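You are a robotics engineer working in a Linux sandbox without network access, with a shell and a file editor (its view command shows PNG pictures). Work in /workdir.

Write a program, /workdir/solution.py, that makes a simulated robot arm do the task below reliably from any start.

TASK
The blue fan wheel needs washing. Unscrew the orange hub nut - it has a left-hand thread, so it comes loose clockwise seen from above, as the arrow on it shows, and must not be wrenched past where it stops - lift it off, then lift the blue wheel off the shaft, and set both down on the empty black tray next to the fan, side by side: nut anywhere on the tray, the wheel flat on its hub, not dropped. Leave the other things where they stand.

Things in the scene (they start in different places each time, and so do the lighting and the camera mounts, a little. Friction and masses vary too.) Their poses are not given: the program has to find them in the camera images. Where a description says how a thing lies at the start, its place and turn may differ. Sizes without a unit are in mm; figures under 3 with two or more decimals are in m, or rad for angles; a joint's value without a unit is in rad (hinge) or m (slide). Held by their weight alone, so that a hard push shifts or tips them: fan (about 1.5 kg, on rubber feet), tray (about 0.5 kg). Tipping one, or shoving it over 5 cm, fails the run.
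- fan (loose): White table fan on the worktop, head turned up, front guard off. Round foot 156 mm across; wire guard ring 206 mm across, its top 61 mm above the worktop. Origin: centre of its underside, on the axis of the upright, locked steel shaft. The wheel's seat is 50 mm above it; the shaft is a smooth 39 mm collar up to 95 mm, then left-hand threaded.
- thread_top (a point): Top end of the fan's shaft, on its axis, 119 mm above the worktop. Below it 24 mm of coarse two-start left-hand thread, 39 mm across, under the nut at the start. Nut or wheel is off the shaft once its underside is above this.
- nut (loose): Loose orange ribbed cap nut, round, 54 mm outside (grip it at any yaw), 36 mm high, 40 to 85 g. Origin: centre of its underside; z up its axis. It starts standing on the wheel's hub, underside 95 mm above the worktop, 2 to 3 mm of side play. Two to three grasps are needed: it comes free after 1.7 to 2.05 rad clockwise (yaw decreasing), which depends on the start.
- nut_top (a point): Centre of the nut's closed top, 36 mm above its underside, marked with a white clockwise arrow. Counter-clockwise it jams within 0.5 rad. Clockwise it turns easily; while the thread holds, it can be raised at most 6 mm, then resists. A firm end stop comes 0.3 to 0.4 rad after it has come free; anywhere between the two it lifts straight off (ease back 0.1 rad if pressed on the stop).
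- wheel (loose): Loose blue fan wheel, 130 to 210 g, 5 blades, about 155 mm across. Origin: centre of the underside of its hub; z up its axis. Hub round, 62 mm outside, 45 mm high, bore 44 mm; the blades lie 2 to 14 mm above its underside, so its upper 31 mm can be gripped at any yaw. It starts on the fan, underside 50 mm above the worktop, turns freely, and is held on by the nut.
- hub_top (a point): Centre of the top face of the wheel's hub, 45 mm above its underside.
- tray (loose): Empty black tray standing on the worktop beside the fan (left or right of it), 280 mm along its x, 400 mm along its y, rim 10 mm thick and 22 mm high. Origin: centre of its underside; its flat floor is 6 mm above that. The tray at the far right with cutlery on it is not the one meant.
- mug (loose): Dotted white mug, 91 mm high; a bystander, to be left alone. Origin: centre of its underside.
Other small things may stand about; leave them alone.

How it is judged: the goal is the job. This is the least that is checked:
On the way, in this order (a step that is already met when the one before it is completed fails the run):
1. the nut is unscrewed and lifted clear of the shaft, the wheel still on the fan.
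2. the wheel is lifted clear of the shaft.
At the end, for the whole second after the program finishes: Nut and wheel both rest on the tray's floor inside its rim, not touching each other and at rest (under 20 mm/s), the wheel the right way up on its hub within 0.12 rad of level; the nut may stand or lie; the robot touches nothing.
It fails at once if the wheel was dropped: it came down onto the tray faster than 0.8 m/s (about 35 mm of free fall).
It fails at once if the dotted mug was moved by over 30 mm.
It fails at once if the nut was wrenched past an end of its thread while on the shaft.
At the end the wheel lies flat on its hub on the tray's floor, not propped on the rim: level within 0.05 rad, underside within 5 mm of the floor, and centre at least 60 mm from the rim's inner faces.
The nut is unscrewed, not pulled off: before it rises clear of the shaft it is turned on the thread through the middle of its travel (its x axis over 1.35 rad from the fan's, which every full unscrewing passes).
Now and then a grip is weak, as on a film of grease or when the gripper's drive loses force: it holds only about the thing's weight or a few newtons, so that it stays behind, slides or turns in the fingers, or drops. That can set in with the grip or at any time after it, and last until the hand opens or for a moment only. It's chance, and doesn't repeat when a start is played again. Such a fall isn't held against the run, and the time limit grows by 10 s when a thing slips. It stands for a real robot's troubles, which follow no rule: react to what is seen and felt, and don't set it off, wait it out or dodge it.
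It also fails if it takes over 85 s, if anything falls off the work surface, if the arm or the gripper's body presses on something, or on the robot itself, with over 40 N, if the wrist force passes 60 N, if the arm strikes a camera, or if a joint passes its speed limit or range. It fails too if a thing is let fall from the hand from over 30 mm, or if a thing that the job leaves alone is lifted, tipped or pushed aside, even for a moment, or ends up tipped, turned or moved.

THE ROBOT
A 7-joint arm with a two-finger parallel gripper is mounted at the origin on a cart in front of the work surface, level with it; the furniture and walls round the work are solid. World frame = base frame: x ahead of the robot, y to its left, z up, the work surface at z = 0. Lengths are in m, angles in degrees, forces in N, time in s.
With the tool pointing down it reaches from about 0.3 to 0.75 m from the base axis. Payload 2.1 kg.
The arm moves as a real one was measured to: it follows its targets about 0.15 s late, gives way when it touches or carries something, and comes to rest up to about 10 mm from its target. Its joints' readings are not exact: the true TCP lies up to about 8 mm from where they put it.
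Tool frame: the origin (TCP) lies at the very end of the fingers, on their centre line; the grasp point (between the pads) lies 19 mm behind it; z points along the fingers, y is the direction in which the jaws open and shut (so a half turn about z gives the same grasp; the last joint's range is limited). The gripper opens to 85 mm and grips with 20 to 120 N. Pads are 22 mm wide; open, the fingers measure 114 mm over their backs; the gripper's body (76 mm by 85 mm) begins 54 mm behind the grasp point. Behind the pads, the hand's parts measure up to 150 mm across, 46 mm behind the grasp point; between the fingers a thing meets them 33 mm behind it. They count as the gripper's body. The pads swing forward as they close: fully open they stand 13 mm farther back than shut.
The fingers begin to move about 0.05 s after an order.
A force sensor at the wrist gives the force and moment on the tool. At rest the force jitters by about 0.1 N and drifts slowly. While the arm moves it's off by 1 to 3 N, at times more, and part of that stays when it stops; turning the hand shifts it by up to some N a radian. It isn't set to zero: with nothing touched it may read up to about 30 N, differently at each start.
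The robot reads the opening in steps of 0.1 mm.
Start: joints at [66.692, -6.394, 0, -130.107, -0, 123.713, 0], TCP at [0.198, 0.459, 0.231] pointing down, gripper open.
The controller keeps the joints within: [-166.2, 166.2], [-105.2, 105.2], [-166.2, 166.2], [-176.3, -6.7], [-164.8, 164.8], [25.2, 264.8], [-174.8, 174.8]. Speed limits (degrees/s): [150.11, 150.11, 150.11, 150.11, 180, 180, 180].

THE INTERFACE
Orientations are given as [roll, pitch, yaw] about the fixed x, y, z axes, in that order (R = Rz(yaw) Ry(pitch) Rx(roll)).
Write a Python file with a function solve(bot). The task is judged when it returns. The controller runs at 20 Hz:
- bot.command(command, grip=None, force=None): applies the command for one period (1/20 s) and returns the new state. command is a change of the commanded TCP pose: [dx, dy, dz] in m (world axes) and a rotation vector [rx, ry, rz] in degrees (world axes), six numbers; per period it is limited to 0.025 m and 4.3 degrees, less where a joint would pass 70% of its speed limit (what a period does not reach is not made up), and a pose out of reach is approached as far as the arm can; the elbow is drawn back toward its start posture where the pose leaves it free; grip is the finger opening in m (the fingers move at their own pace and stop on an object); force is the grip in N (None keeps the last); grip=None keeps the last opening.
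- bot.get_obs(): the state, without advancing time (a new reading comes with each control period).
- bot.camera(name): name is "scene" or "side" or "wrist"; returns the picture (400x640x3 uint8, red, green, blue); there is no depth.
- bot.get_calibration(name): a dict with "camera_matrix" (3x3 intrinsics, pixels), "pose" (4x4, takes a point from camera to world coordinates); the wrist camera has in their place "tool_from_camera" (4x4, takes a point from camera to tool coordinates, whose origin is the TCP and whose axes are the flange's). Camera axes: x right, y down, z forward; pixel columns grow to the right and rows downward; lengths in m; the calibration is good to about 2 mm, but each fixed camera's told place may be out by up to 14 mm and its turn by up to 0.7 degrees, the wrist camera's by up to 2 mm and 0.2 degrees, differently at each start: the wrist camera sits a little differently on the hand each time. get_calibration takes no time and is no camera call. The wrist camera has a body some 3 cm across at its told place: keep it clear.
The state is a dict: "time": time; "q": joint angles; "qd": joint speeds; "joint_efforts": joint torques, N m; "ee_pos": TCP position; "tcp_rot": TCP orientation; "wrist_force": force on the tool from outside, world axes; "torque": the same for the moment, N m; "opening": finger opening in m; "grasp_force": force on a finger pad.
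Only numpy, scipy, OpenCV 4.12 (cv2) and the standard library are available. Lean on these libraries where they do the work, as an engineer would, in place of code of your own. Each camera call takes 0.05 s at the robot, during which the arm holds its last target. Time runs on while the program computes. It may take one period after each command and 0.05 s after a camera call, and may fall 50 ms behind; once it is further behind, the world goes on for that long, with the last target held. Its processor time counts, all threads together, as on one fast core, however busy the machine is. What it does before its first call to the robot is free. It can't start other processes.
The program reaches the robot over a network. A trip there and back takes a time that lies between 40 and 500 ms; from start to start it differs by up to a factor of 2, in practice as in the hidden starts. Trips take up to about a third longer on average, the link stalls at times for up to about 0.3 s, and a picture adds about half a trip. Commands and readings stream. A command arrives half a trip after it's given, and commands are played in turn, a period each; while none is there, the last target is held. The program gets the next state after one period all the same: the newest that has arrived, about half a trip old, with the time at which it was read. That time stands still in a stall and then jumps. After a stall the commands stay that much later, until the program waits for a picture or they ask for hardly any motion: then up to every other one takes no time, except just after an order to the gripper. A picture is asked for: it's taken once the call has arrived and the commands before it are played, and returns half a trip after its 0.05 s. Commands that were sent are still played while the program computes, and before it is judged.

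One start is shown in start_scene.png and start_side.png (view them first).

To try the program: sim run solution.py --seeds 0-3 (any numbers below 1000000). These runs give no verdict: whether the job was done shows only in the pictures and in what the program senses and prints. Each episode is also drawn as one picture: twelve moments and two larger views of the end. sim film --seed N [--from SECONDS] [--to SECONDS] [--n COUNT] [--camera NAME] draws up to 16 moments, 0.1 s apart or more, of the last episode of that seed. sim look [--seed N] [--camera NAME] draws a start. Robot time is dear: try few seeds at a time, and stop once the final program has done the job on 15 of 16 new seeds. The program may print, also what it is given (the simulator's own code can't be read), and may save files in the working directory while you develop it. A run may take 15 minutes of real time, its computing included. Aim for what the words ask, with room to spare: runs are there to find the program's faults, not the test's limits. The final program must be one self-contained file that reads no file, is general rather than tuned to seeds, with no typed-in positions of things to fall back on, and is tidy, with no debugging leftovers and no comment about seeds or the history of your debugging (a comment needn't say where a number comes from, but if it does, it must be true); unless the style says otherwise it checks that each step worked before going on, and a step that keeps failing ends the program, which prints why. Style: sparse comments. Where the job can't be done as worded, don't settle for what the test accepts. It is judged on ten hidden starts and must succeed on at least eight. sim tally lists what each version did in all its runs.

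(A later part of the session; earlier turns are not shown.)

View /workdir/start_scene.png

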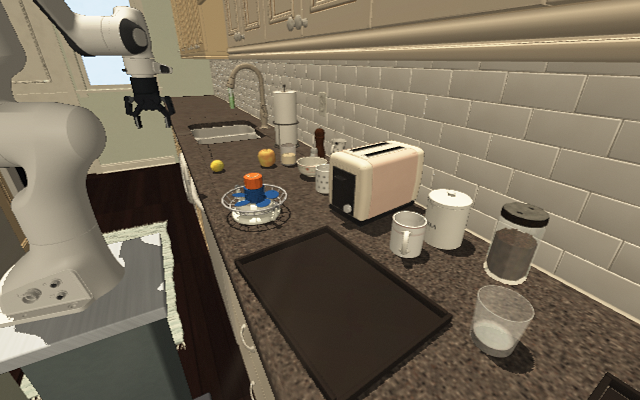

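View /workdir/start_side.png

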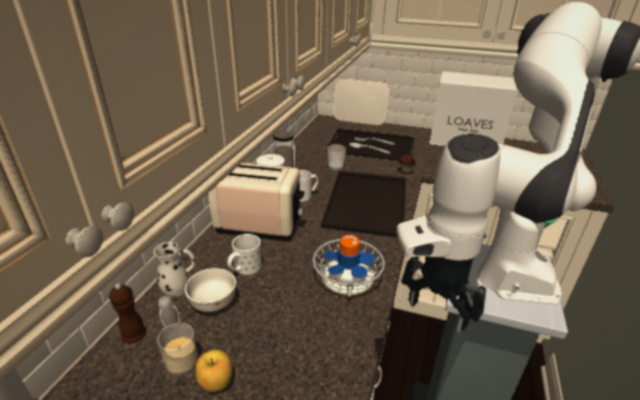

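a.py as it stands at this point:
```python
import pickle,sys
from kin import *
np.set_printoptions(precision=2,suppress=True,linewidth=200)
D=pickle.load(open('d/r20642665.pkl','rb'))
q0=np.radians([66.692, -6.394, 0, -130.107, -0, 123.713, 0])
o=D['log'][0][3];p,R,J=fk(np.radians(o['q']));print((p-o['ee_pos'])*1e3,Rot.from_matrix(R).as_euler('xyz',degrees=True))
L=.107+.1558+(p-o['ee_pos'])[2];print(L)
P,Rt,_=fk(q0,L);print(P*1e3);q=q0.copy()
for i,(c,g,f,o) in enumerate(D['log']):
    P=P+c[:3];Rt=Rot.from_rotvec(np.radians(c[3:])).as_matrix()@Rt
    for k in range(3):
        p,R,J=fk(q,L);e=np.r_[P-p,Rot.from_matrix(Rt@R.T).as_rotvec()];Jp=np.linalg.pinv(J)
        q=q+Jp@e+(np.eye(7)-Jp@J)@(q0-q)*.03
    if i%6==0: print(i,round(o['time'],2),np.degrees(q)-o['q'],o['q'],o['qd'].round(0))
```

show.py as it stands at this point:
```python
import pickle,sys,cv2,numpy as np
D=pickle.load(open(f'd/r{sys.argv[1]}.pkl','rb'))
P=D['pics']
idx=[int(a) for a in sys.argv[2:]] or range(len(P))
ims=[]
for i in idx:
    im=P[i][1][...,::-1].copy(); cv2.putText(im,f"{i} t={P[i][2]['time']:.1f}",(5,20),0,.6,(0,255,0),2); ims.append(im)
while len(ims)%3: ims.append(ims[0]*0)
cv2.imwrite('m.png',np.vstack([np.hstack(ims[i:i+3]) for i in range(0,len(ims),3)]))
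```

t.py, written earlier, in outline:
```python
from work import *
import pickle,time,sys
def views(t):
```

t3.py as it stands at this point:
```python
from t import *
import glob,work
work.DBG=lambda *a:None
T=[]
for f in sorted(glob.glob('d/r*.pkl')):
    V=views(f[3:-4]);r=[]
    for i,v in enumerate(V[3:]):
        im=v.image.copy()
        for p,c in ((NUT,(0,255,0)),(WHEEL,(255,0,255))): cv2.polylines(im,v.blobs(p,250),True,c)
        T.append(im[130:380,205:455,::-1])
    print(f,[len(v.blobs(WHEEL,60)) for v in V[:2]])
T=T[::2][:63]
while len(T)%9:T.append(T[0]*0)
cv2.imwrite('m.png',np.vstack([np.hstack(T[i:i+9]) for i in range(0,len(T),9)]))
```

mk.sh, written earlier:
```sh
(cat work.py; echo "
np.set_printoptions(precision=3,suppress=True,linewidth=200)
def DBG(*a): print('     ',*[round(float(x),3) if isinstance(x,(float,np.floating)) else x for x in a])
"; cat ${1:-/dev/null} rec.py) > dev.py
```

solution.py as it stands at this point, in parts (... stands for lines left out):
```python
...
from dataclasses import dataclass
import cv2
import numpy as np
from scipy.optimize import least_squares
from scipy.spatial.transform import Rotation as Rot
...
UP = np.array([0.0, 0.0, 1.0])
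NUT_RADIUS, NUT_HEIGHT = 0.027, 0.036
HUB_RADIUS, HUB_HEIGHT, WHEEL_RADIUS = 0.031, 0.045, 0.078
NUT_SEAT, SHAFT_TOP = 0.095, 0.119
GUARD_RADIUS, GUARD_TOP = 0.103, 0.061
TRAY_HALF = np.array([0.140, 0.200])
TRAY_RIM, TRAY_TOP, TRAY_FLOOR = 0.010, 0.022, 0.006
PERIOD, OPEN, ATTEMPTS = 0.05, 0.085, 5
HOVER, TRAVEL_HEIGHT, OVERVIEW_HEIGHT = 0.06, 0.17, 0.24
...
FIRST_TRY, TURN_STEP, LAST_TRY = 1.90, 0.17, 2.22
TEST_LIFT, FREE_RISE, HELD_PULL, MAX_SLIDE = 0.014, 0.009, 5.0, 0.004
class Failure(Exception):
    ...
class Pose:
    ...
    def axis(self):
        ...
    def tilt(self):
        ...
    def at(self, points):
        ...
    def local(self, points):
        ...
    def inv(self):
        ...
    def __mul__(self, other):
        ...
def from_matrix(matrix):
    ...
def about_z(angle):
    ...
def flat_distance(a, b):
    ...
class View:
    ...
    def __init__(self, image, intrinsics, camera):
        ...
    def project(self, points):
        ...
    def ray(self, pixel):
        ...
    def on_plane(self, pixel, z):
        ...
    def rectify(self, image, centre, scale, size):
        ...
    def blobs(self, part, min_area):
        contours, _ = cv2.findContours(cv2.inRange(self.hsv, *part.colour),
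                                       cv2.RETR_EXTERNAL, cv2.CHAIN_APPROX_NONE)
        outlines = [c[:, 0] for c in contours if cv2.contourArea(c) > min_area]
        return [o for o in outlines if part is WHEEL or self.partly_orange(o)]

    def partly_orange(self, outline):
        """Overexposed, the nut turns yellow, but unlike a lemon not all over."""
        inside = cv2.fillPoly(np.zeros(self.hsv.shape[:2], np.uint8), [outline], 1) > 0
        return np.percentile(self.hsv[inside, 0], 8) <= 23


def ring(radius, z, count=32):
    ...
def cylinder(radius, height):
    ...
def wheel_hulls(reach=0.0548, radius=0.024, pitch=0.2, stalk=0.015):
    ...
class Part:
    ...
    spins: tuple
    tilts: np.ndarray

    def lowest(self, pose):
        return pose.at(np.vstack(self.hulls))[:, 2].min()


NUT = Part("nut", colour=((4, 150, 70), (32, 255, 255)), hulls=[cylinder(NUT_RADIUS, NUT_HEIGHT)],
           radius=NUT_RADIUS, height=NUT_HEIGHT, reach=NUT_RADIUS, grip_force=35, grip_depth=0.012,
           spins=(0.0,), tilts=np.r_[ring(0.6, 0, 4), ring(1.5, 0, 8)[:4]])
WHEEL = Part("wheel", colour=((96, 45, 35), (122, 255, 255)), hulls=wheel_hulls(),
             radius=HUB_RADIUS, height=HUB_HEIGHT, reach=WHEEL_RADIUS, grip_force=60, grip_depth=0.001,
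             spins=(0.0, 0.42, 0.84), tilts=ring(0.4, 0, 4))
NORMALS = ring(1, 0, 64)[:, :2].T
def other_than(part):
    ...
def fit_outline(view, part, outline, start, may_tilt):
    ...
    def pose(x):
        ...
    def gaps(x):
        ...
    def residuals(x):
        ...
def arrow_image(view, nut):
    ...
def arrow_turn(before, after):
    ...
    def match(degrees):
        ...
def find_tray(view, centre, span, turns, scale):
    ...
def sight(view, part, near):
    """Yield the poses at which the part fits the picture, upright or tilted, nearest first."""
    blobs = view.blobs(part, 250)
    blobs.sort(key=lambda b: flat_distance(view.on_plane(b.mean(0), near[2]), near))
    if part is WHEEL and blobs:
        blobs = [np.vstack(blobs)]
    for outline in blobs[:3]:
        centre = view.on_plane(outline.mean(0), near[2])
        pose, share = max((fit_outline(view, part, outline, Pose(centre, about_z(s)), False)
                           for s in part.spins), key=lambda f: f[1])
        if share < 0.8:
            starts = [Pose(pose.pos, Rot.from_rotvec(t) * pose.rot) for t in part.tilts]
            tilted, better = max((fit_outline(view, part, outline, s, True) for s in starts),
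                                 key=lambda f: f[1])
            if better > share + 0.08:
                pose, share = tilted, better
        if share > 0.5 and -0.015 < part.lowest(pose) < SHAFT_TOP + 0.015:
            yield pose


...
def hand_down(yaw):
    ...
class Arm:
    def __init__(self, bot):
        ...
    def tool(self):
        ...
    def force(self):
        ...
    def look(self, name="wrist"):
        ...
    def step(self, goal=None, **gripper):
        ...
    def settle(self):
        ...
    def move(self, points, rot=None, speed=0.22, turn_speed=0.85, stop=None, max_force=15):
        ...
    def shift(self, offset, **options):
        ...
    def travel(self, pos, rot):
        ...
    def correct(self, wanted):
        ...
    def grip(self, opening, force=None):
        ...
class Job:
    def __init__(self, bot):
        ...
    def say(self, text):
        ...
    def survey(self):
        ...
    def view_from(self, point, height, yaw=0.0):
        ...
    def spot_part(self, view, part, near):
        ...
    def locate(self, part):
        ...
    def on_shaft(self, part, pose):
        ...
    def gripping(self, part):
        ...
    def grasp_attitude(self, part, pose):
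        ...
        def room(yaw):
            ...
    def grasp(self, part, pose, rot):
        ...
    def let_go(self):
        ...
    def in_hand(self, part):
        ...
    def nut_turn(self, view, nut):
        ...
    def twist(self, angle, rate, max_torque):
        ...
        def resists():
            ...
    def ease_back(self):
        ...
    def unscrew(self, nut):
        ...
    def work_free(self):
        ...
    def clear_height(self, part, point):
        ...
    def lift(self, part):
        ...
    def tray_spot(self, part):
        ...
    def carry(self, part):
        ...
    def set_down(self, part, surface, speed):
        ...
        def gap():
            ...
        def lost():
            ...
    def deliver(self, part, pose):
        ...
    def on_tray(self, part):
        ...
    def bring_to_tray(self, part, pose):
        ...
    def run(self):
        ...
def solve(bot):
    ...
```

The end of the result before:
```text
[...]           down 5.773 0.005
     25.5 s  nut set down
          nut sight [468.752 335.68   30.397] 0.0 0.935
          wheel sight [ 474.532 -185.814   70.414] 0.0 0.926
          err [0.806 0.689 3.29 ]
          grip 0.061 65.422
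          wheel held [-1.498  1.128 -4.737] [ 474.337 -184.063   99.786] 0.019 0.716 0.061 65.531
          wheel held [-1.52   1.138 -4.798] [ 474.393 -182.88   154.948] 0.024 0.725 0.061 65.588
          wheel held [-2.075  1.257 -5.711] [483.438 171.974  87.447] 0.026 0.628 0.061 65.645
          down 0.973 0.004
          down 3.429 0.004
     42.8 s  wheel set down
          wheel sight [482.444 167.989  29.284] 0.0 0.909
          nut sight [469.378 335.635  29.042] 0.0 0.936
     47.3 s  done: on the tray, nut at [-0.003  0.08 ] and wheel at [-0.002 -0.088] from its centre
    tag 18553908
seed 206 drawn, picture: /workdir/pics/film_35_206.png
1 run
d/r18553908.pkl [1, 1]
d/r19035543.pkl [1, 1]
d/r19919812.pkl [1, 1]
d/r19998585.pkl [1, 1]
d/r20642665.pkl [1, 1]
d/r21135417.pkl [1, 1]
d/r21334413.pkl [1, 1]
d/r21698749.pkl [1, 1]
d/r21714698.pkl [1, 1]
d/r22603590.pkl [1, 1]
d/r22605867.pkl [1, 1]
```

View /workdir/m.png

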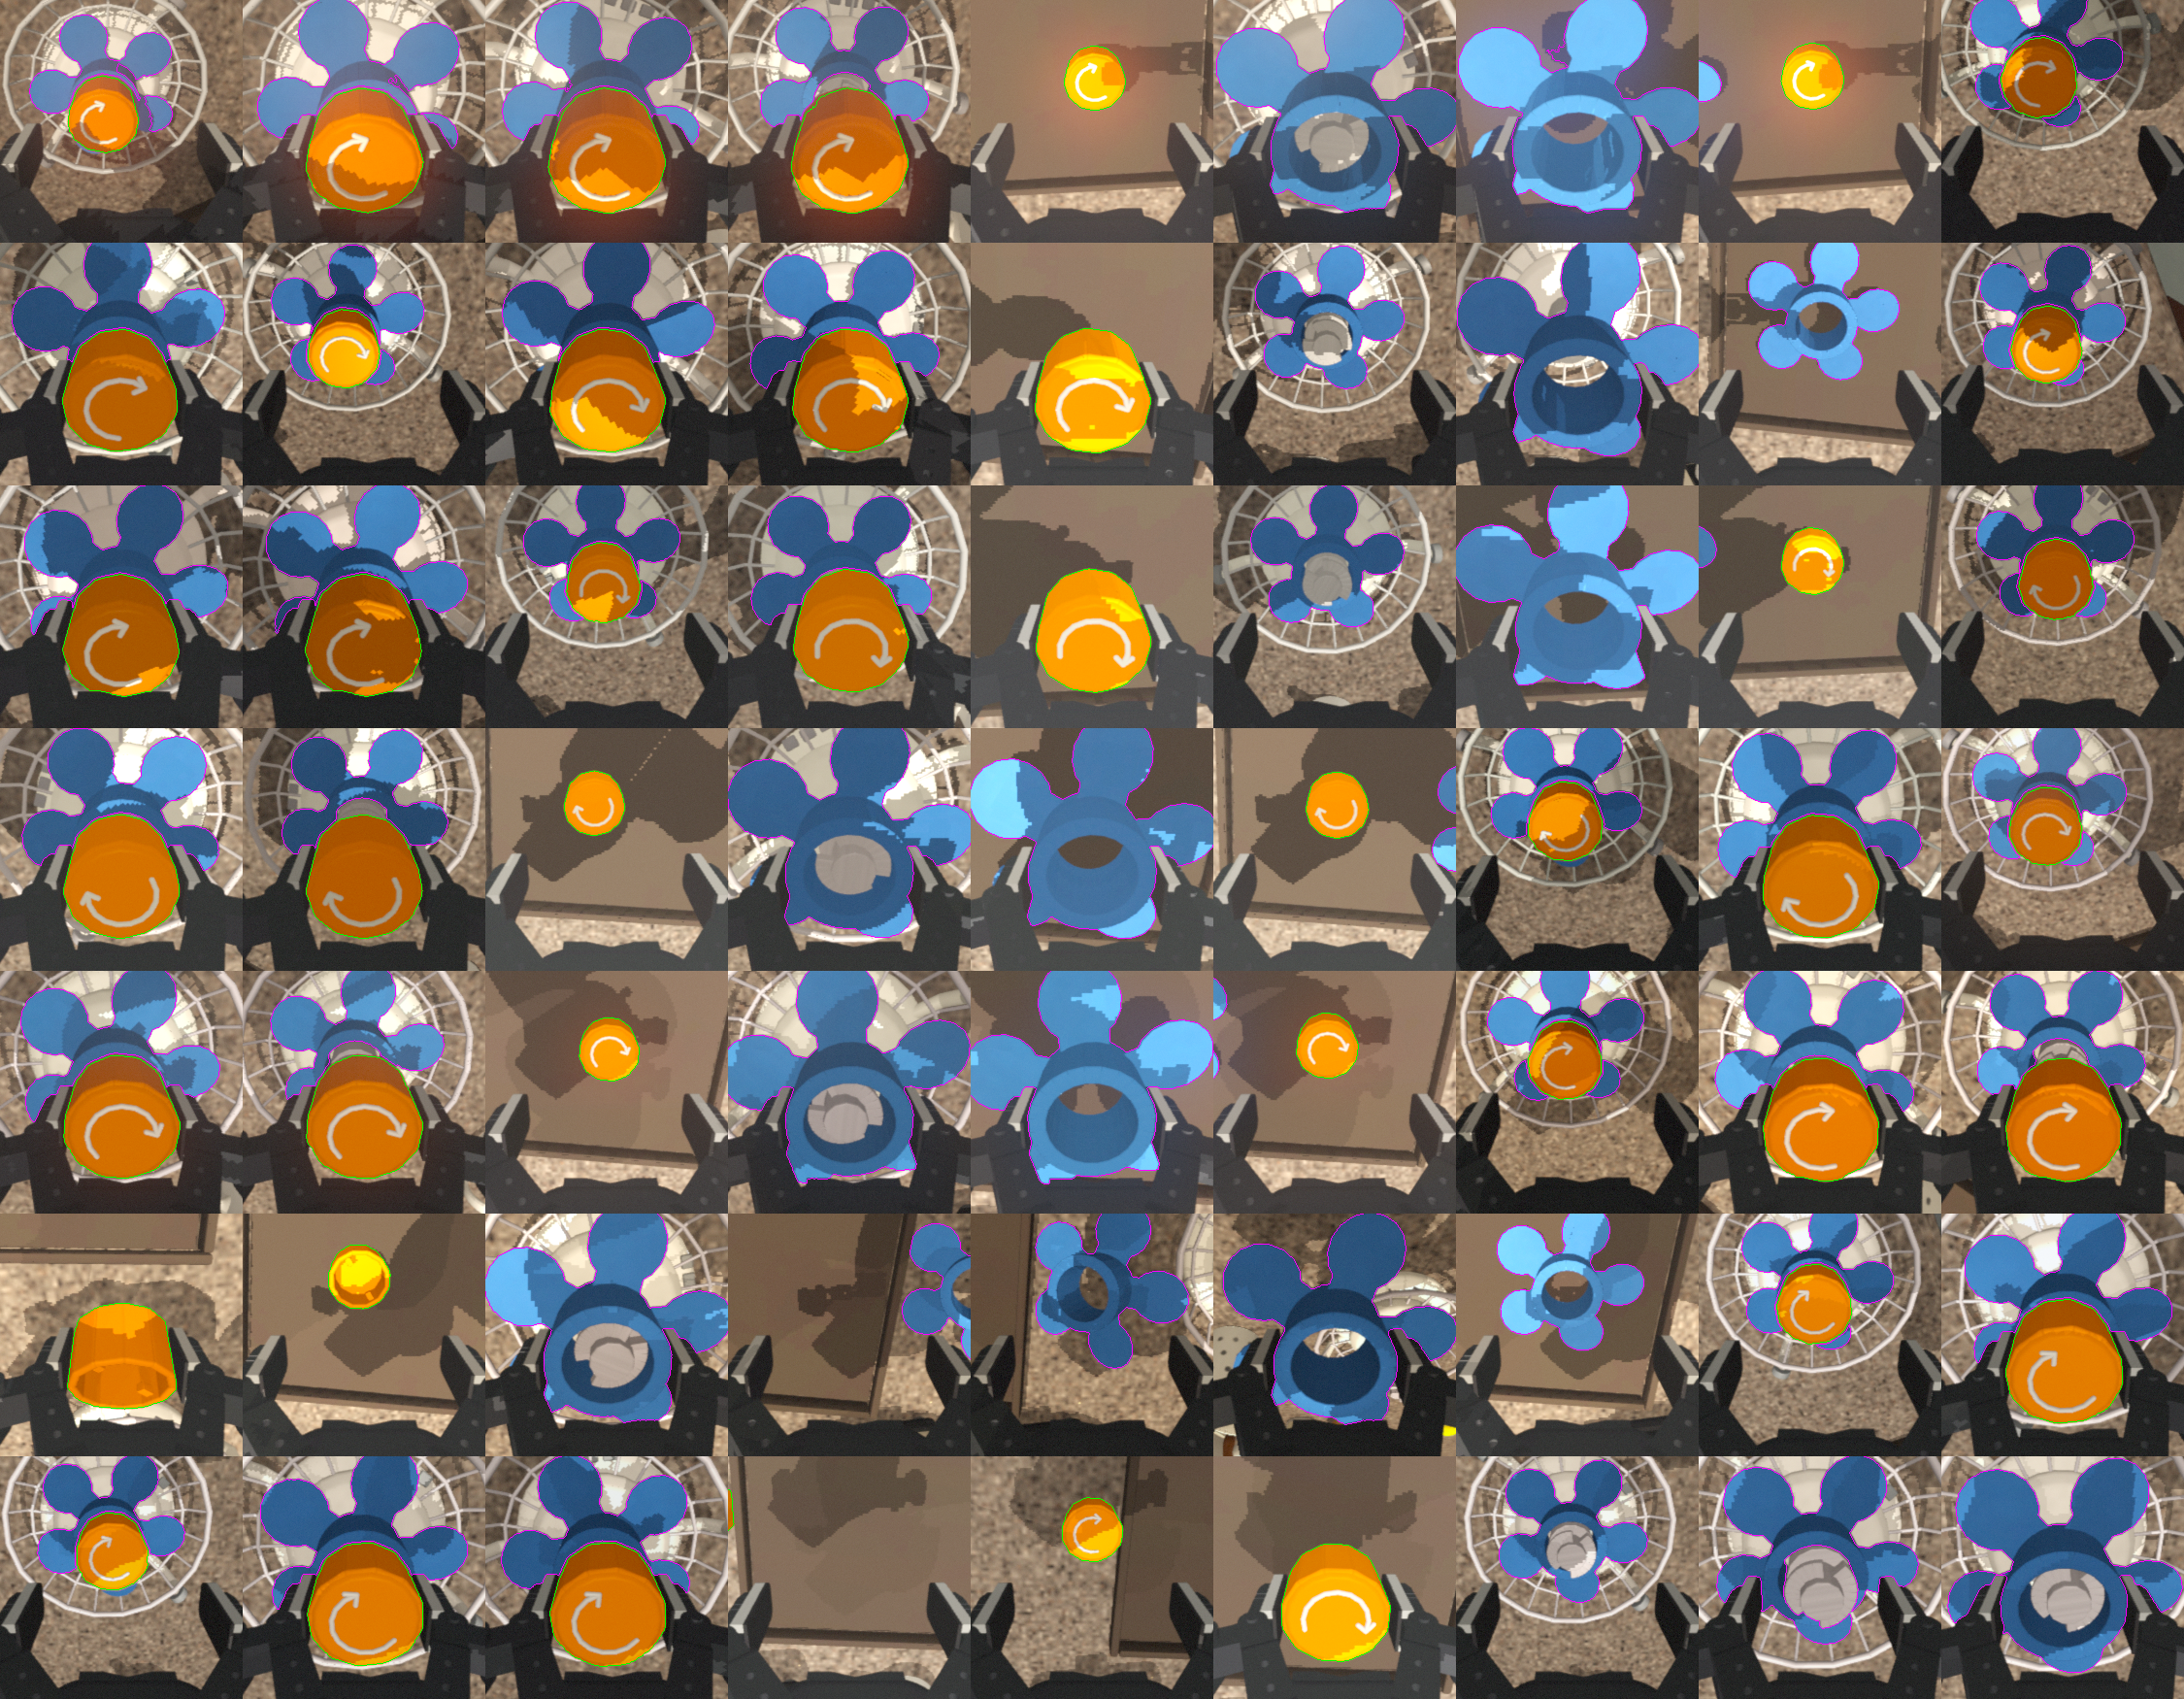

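```bash
cd /workdir; python3 - <<'E'
exec(open('ed.py').read())
rep('''        outlines = [c[:, 0] for c in contours if cv2.contourArea(c) > min_area]
        return [o for o in outlines if part is WHEEL or self.partly_orange(o)]
''','''        return [c[:, 0] for c in contours if cv2.contourArea(c) > min_area]
''')
rep("Overexposed, the nut turns yellow, but unlike a lemon not all over.","Tells an overexposed, mostly yellow nut from a lemon.")
rep('''        centre = view.on_plane(outline.mean(0), near[2])
''','''        centre = view.on_plane(outline.mean(0), near[2])
        if part is NUT and flat_distance(centre, near) > 0.05 and not view.partly_orange(outline):
            continue
''')
between('NUT = Part(','NORMALS =','''NUT = Part("nut", colour=((7, 150, 70), (32, 255, 255)), chroma_share=0.4,
           hulls=[cylinder(NUT_RADIUS, NUT_HEIGHT)], radius=NUT_RADIUS, height=NUT_HEIGHT, reach=NUT_RADIUS,
           grip_force=35, grip_depth=0.012, spins=(0.0,), tilts=np.r_[ring(0.6, 0, 4), ring(1.5, 0, 8)[:4]])
WHEEL = Part("wheel", colour=((96, 45, 35), (122, 255, 255)), chroma_share=0.25,
             hulls=wheel_hulls(), radius=HUB_RADIUS, height=HUB_HEIGHT, reach=WHEEL_RADIUS,
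             grip_force=60, grip_depth=0.001, spins=(0.0, 0.42, 0.84), tilts=ring(0.4, 0, 4))
''')
save()
E
grep -v 'DBG(' work.py > solution.py; sed -n '/def nut_turn/,/def clear_height/p' solution.py; sim run solution.py --seeds 300-307
```

```text
    def nut_turn(self, view, nut):
        """How far the nut has been turned clockwise; None if that cannot be seen."""
        if not nut:
            return None
        turn, match = arrow_turn(self.arrow, arrow_image(view, nut))
        return turn if match > 0.75 else None

    def twist(self, angle, rate, max_torque):
        """Turn the hand clockwise; if the nut resists, ease back and return False."""
        arm = self.arm

        # The wrist sensor's moment drifts with yaw; the last joint takes a steady 0.5 N m or so to turn freely.
        def resists():
            return arm.obs["joint_efforts"][6] > max_torque

        done = angle < 0.03 or arm.shift(0, rot=about_z(-angle) * arm.goal.rot, turn_speed=rate, stop=resists)
        if done and not resists():
            return True
        self.say("the nut resists turning: easing back")
        self.ease_back()
        return False

    def ease_back(self):
        lag = (self.arm.tool.rot * self.arm.goal.rot.inv()).as_rotvec()[2]
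        self.arm.shift(0, rot=about_z(lag + 0.13) * self.arm.goal.rot)

    def unscrew(self, nut):
        """Grasp the nut and work it out of its thread; if that fails, let go of it."""
        turned = self.nut_turn(self.arm.look(), nut)
        if turned is None:
            self.say("cannot read the arrow on the nut")
            return False
        if not self.grasp(NUT, nut, hand_down(LAST_TRY / 2 - turned)):
            return False
        if self.work_free():
            return True
        self.say("the nut slipped, stuck or was not seen well: grasping again")
        self.let_go()
        return False

    def work_free(self):
        """Turn and test-lift by turns, reading the nut's true turn and any slide from the picture."""
        arm = self.arm
        turned = self.nut_turn(*self.in_hand(NUT))
        if turned is None:
            return False
        seated, gripped_at, low = arm.tool.pos[2], self.held.pos[2], arm.goal.pos
        rough = self.turn_goal - 0.25
        if turned < rough - 0.05:
            self.twist(rough - turned, rate=0.8, max_torque=0.8)
            turned = self.nut_turn(*self.in_hand(NUT))
            if turned is None or turned < rough - 0.3:
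                return False
        for _ in range(4):
            at_stop = not self.twist(self.turn_goal - turned, rate=0.22, max_torque=0.65)
            resisted = not arm.move(low + TEST_LIFT * UP, speed=0.016, max_force=25,
                                    stop=lambda: self.unloaded - arm.force[2] > HELD_PULL)
            pull = self.unloaded - arm.force[2]
            turned = self.nut_turn(*self.in_hand(NUT))
            slide = max(self.held.pos[2] - gripped_at, 0)
            firm = turned is not None and slide < MAX_SLIDE
            if firm:
                rise = arm.tool.pos[2] - seated - slide
                self.say(f"nut turned {turned:.2f} rad, rises {rise * 1e3:.0f} mm at {pull:.1f} N")
                if rise > FREE_RISE and pull < 2 * HELD_PULL:
                    self.turn_goal = turned
                    return True
            arm.move(low, speed=0.025, stop=lambda: arm.force[2] - self.unloaded > 7)
            # Only a thread that was felt to hold shows that there is room to turn on.
            if not firm or not (resisted or pull > HELD_PULL / 2):
                return False
            if at_stop and turned > FIRST_TRY - 0.1:
                self.turn_goal = turned
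                return False
            if turned > LAST_TRY - 0.07:
                self.ease_back()
                turned = self.turn_goal = turned - 0.1
            else:
                self.turn_goal = np.clip(turned + TURN_STEP, FIRST_TRY, LAST_TRY)
        return False

    def clear_height(self, part, point):
seed 300: ran (48.81 s, 0.3 s of it while the program computed)
  peaks (forces smoothed over 0.04 s; joint_speed as a share of its limit): {'wrist_N': 8.57, 'joint_speed': 0.41}
  printed:
      6.4 s  fan at [0.486 0.217], tray at [ 0.48  -0.276]
     15.2 s  nut turned 1.91 rad, rises 5 mm at 5.1 N
     18.8 s  nut turned 2.08 rad, rises 11 mm at 0.7 N
     25.8 s  nut set down
     43.1 s  wheel set down
     47.5 s  done: on the tray, nut at [-0.006 -0.083] and wheel at [-0.003  0.085] from its centre
seed 301: ran (8.99 s, 0.45 s of it while the program computed)
  peaks (forces smoothed over 0.04 s; joint_speed as a share of its limit): {'wrist_N': 1.48, 'joint_speed': 0.31}
  printed:
    Stopped: no nut in sight on the fan
seed 302: ran (59.09 s, 0.17 s of it while the program computed)
  peaks (forces smoothed over 0.04 s; joint_speed as a share of its limit): {'wrist_N': 11.97, 'joint_speed': 0.42}
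  printed:
      6.5 s  fan at [0.465 0.212], tray at [ 0.488 -0.223]
     15.4 s  nut turned 1.89 rad, rises 5 mm at 3.7 N
     19.1 s  nut turned 2.07 rad, rises 8 mm at 0.9 N
     20.0 s  the nut slipped, stuck or was not seen well: grasping again
     29.1 s  nut turned 2.07 rad, rises 13 mm at 1.0 N
     36.0 s  nut set down
     53.2 s  wheel set down
     57.8 s  done: on the tray, nut at [-0.006 -0.083] and wheel at [-0.003  0.084] from its centre
seed 303: ran (45.93 s, 0.12 s of it while the program computed)
  peaks (forces smoothed over 0.04 s; joint_speed as a share of its limit): {'wrist_N': 9.61, 'joint_speed': 0.39}
  printed:
      6.2 s  fan at [0.488 0.186], tray at [ 0.461 -0.258]
     15.4 s  nut turned 1.92 rad, rises 12 mm at 0.7 N
     22.8 s  nut set down
     40.1 s  wheel set down
     44.6 s  done: on the tray, nut at [-0.004 -0.083] and wheel at [-0.003  0.084] from its centre
seed 304: ran (54.59 s, 0.28 s of it while the program computed)
  peaks (forces smoothed over 0.04 s; joint_speed as a share of its limit): {'wrist_N': 11.1, 'joint_speed': 0.64}
  printed:
      5.6 s  fan at [ 0.486 -0.233], tray at [0.473 0.221]
     15.6 s  nut turned 1.93 rad, rises 16 mm at 0.6 N
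     23.7 s  nut set down
     33.9 s  the wheel slipped or snagged
     48.7 s  wheel set down
     53.3 s  done: on the tray, nut at [-0.002  0.08 ] and wheel at [-0.001 -0.089] from its centre
seed 305: ran (44.06 s, 0.17 s of it while the program computed)
  peaks (forces smoothed over 0.04 s; joint_speed as a share of its limit): {'wrist_N': 13.44, 'joint_speed': 0.39}
  printed:
      6.2 s  fan at [0.433 0.191], tray at [ 0.455 -0.275]
     15.1 s  nut turned 1.87 rad, rises 11 mm at 0.9 N
     22.0 s  nut set down
     38.3 s  wheel set down
     42.7 s  done: on the tray, nut at [-0.005 -0.083] and wheel at [-0.003  0.084] from its centre
seed 306: ran (49.12 s, 0.12 s of it while the program computed)
  peaks (forces smoothed over 0.04 s; joint_speed as a share of its limit): {'wrist_N': 9.99, 'joint_speed': 0.37}
  printed:
      6.4 s  fan at [0.495 0.259], tray at [ 0.454 -0.256]
     16.1 s  nut turned 1.92 rad, rises 14 mm at 0.8 N
     24.7 s  nut set down
     43.2 s  wheel set down
     47.8 s  done: on the tray, nut at [-0.004 -0.083] and wheel at [-0.003  0.085] from its centre
seed 307: ran (66.93 s, 0.18 s of it while the program computed)
  peaks (forces smoothed over 0.04 s; joint_speed as a share of its limit): {'wrist_N': 10.74, 'joint_speed': 0.63}
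  printed:
      6.3 s  fan at [ 0.492 -0.282], tray at [0.484 0.135]
     18.3 s  the nut slipped, stuck or was not seen well: grasping again
     27.0 s  nut turned 1.91 rad, rises 5 mm at 6.6 N
     30.5 s  nut turned 2.09 rad, rises 6 mm at 5.5 N
     34.1 s  nut turned 2.20 rad, rises 13 mm at 0.6 N
     42.4 s  nut set down
     60.9 s  wheel set down
     65.6 s  done: on the tray, nut at [-0.003  0.081] and wheel at [-0.002 -0.087] from its centre
seed 300 drawn, picture: /workdir/pics/film_43_300.png
seed 301 drawn, picture: /workdir/pics/film_43_301.png
seed 302 drawn, picture: /workdir/pics/film_43_302.png
seed 303 drawn, picture: /workdir/pics/film_43_303.png
seed 304 drawn, picture: /workdir/pics/film_43_304.png
seed 305 drawn, picture: /workdir/pics/film_43_305.png
seed 306 drawn, picture: /workdir/pics/film_43_306.png
seed 307 drawn, picture: /workdir/pics/film_43_307.png
8 run
```

```bash
cd /workdir; cat > inj.py <<'E'
def _lg(self): raise Failure('cut')
Job.let_go=_lg
Job.lift=lambda s,p:_lg(s)
E
sh mk.sh inj.py; sim run dev.py --seeds 301-302 | tee o.txt; sim run dev.py --seeds 307;  python3 show.py $(awk '/ tag /{print $2;exit}' o.txt) 0 2 3; sim film --seed 304 --from 29 --to 40 --n 8 --camera wrist
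```

View /workdir/m.png

```text
seed 301: ran (9.01 s, 0.32 s of it while the program computed)
  peaks (forces smoothed over 0.04 s; joint_speed as a share of its limit): {'wrist_N': 1.48, 'joint_speed': 0.31}
  printed:
          tray [(0.475911408662796, array([ 0.464, -0.153,  0.   ])), (0.8224371075630188, array([ 0.47 , -0.158,  0.   ]))] 0.829 [ 0.466 -0.166  0.   ]
          nut sight [497.905 358.976  98.282] 0.576 0.794
          nut sight [497.657 358.33  100.289] 2.589 0.788
          nut sight [498.023 359.35   98.553] 0.57 0.789
    Stopped: no nut in sight on the fan
    tag 21842489
seed 302: ran (20.51 s)
  peaks (forces smoothed over 0.04 s; joint_speed as a share of its limit): {'wrist_N': 5.26, 'joint_speed': 0.37}
  printed:
          tray [(1.5334532260894775, array([ 0.47 , -0.224,  0.   ])), (1.3147540092468262, array([ 0.48 , -0.199,  0.   ]))] 1.195 [ 0.488 -0.223  0.   ]
          nut sight [464.918 212.143 110.554] 0.0 0.927
      6.5 s  fan at [0.465 0.212], tray at [ 0.488 -0.223]
          turn 0.0 0.999
          err [-0.097 -0.318  2.608]
          grip 0.055 37.202
          nut held [  0.063   0.849 -16.475] [466.634 212.253 113.159] 0.0 0.763 0.055 37.202
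          turn 0.017 0.99
          twist 1.633 0.396 2.627
          nut held [  0.432   1.071 -16.191] [466.377 209.859 112.875] 0.005 0.74 0.055 37.401
          turn 1.614 0.99
          twist 0.286 0.418 3.636
          nut held [  0.437   1.046 -15.979] [463.757 209.567 118.938] 0.016 0.718 0.054 38.99
          turn 1.876 0.994
     15.5 s  nut turned 1.88 rad, rises 6 mm at 5.4 N
          twist 0.17 0.367 -0.629
          nut held [  0.519   1.04  -16.33 ] [464.085 210.151 124.84 ] 0.012 0.726 0.054 39.306
          turn 2.068 0.995
     19.2 s  nut turned 2.07 rad, rises 12 mm at 1.0 N
    Stopped: cut
    tag 21865374
seed 301 drawn, picture: /workdir/pics/film_45_301.png
seed 302 drawn, picture: /workdir/pics/film_45_302.png
2 run
seed 307: ran (21.49 s, 0.05 s of it while the program computed)
  peaks (forces smoothed over 0.04 s; joint_speed as a share of its limit): {'wrist_N': 8.6, 'joint_speed': 0.63}
  printed:
          tray [(0.5001620054244995, array([0.458, 0.13 , 0.   ])), (1.0766761302947998, array([0.474, 0.156, 0.   ]))] 1.041 [0.484 0.135 0.   ]
          nut sight [ 491.689 -281.54   111.147] 0.0 0.927
      6.3 s  fan at [ 0.492 -0.282], tray at [0.484 0.135]
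          turn -0.017 0.991
          err [-0.415 -1.544  3.01 ]
          grip 0.055 38.034
          nut held [ -1.353  -1.195 -16.063] [ 491.949 -281.526  113.004] 0.0 0.791 0.055 38.062
          turn 0.009 0.997
          twist 1.641 0.346 -0.742
          nut held [ -1.927  -1.115 -16.505] [ 491.646 -281.261  114.708] 0.006 0.794 0.055 38.114
          turn 1.614 0.995
          twist 0.286 0.348 -0.387
          nut held [ -1.853  -1.04  -16.361] [ 492.168 -278.703  119.173] 0.022 0.785 0.055 39.179
          turn 1.894 0.993
     16.4 s  nut turned 1.89 rad, rises 6 mm at 8.4 N
          twist 0.17 0.379 -0.527
          nut held [ -1.63   -1.027 -16.571] [ 492.676 -278.427  128.78 ] 0.025 0.814 0.055 39.707
          turn 2.086 0.988
     20.1 s  nut turned 2.09 rad, rises 15 mm at 0.6 N
    Stopped: cut
    tag 19194657
seed 307 drawn, picture: /workdir/pics/film_46_307.png
1 run
picture: /workdir/pics/part_1_304.png
```

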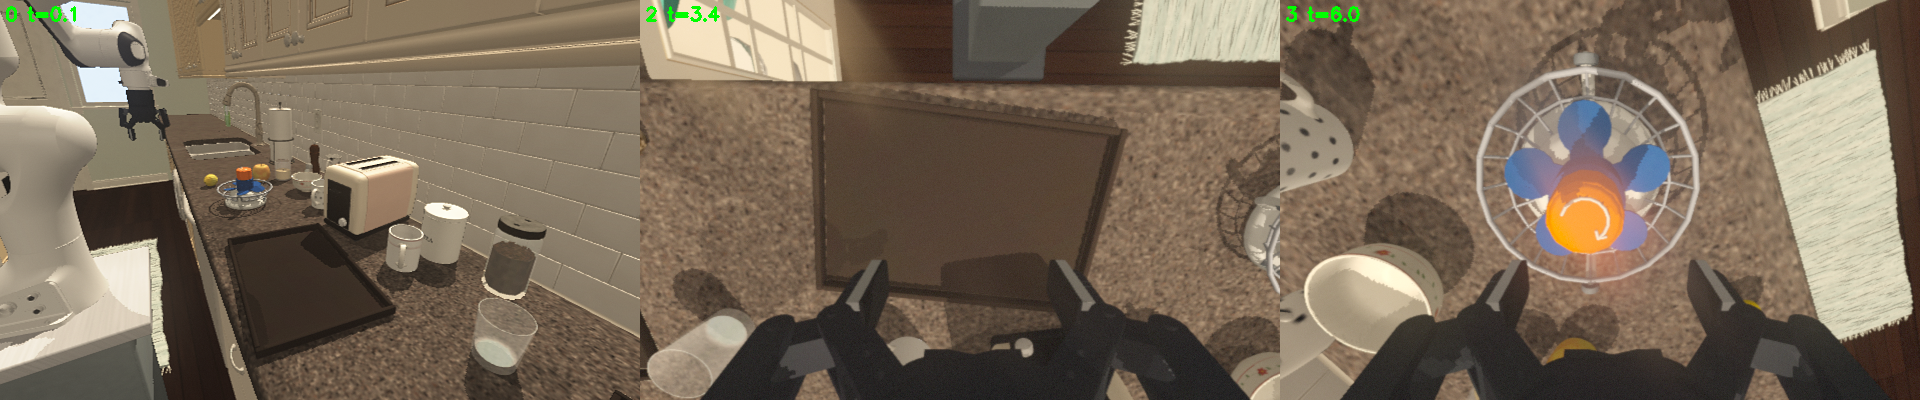

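```bash
cd /workdir; cat > t3.py <<'E'
from t import *
V=views('21842489');v=V[3]
print(np.c_[np.arange(140,290,5),v.hsv[140:290:5,308],v.image[140:290:5,308]])
m=v.image*0;cv2.fillPoly(m,v.blobs(NUT,100),(255,128,0));cv2.fillPoly(m,v.blobs(WHEEL,100),(0,0,255))
c=np.clip((v.image[...,0].astype(int)-v.image[...,2])*.7+80,0,255).astype(np.uint8)
cv2.imwrite('m.png',cv2.resize(np.hstack([a[90:290,205:405,::-1] for a in(v.image,m,np.dstack([c]*3))]),None,fx=3,fy=3))
E
python3 t3.py
```

View /workdir/m.png

View /workdir/pics/part_1_304.png

```text
[[140 124  45 130 109 107 130]
 [145 137  38 128 120 109 128]
 [150 163  43 124 124 102 114]
 [155 169  49 129 128 105 114]
 [160 176  59 138 138 107 110]
 [165 174  62 144 143 109 116]
 [170   7 112 171 174 114  95]
 [175   9 138 183 183 115  84]
 [180  10 143 189 188 117  82]
 [185  11 158 214 213 126  81]
 [190  14 181 245 245 151  72]
 [195  14 184 244 245 151  62]
 [200  16 101 252 252 204 152]
 [205  16 194 254 254 164  58]
 [210  16 195 255 255 164  60]
 [215  16 193 255 255 166  64]
 [220  16 195 255 255 165  60]
 [225  16 195 255 255 168  61]
 [230  16 197 255 255 166  58]
 [235  17 199 255 255 167  54]
 [240  17 199 255 255 166  57]
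 [245  17 198 255 255 167  58]
 [250  16 207 253 253 160  45]
 [255  11  79 209 208 168 143]
 [260  11  79 197 198 160 139]
 [265  12  74 192 193 158 136]
 [270  11  77 179 179 145 125]
 [275  12  77 162 162 133 113]
 [280  11  48 181 182 162 149]
 [285  10  80 128 128 101  87]]
```

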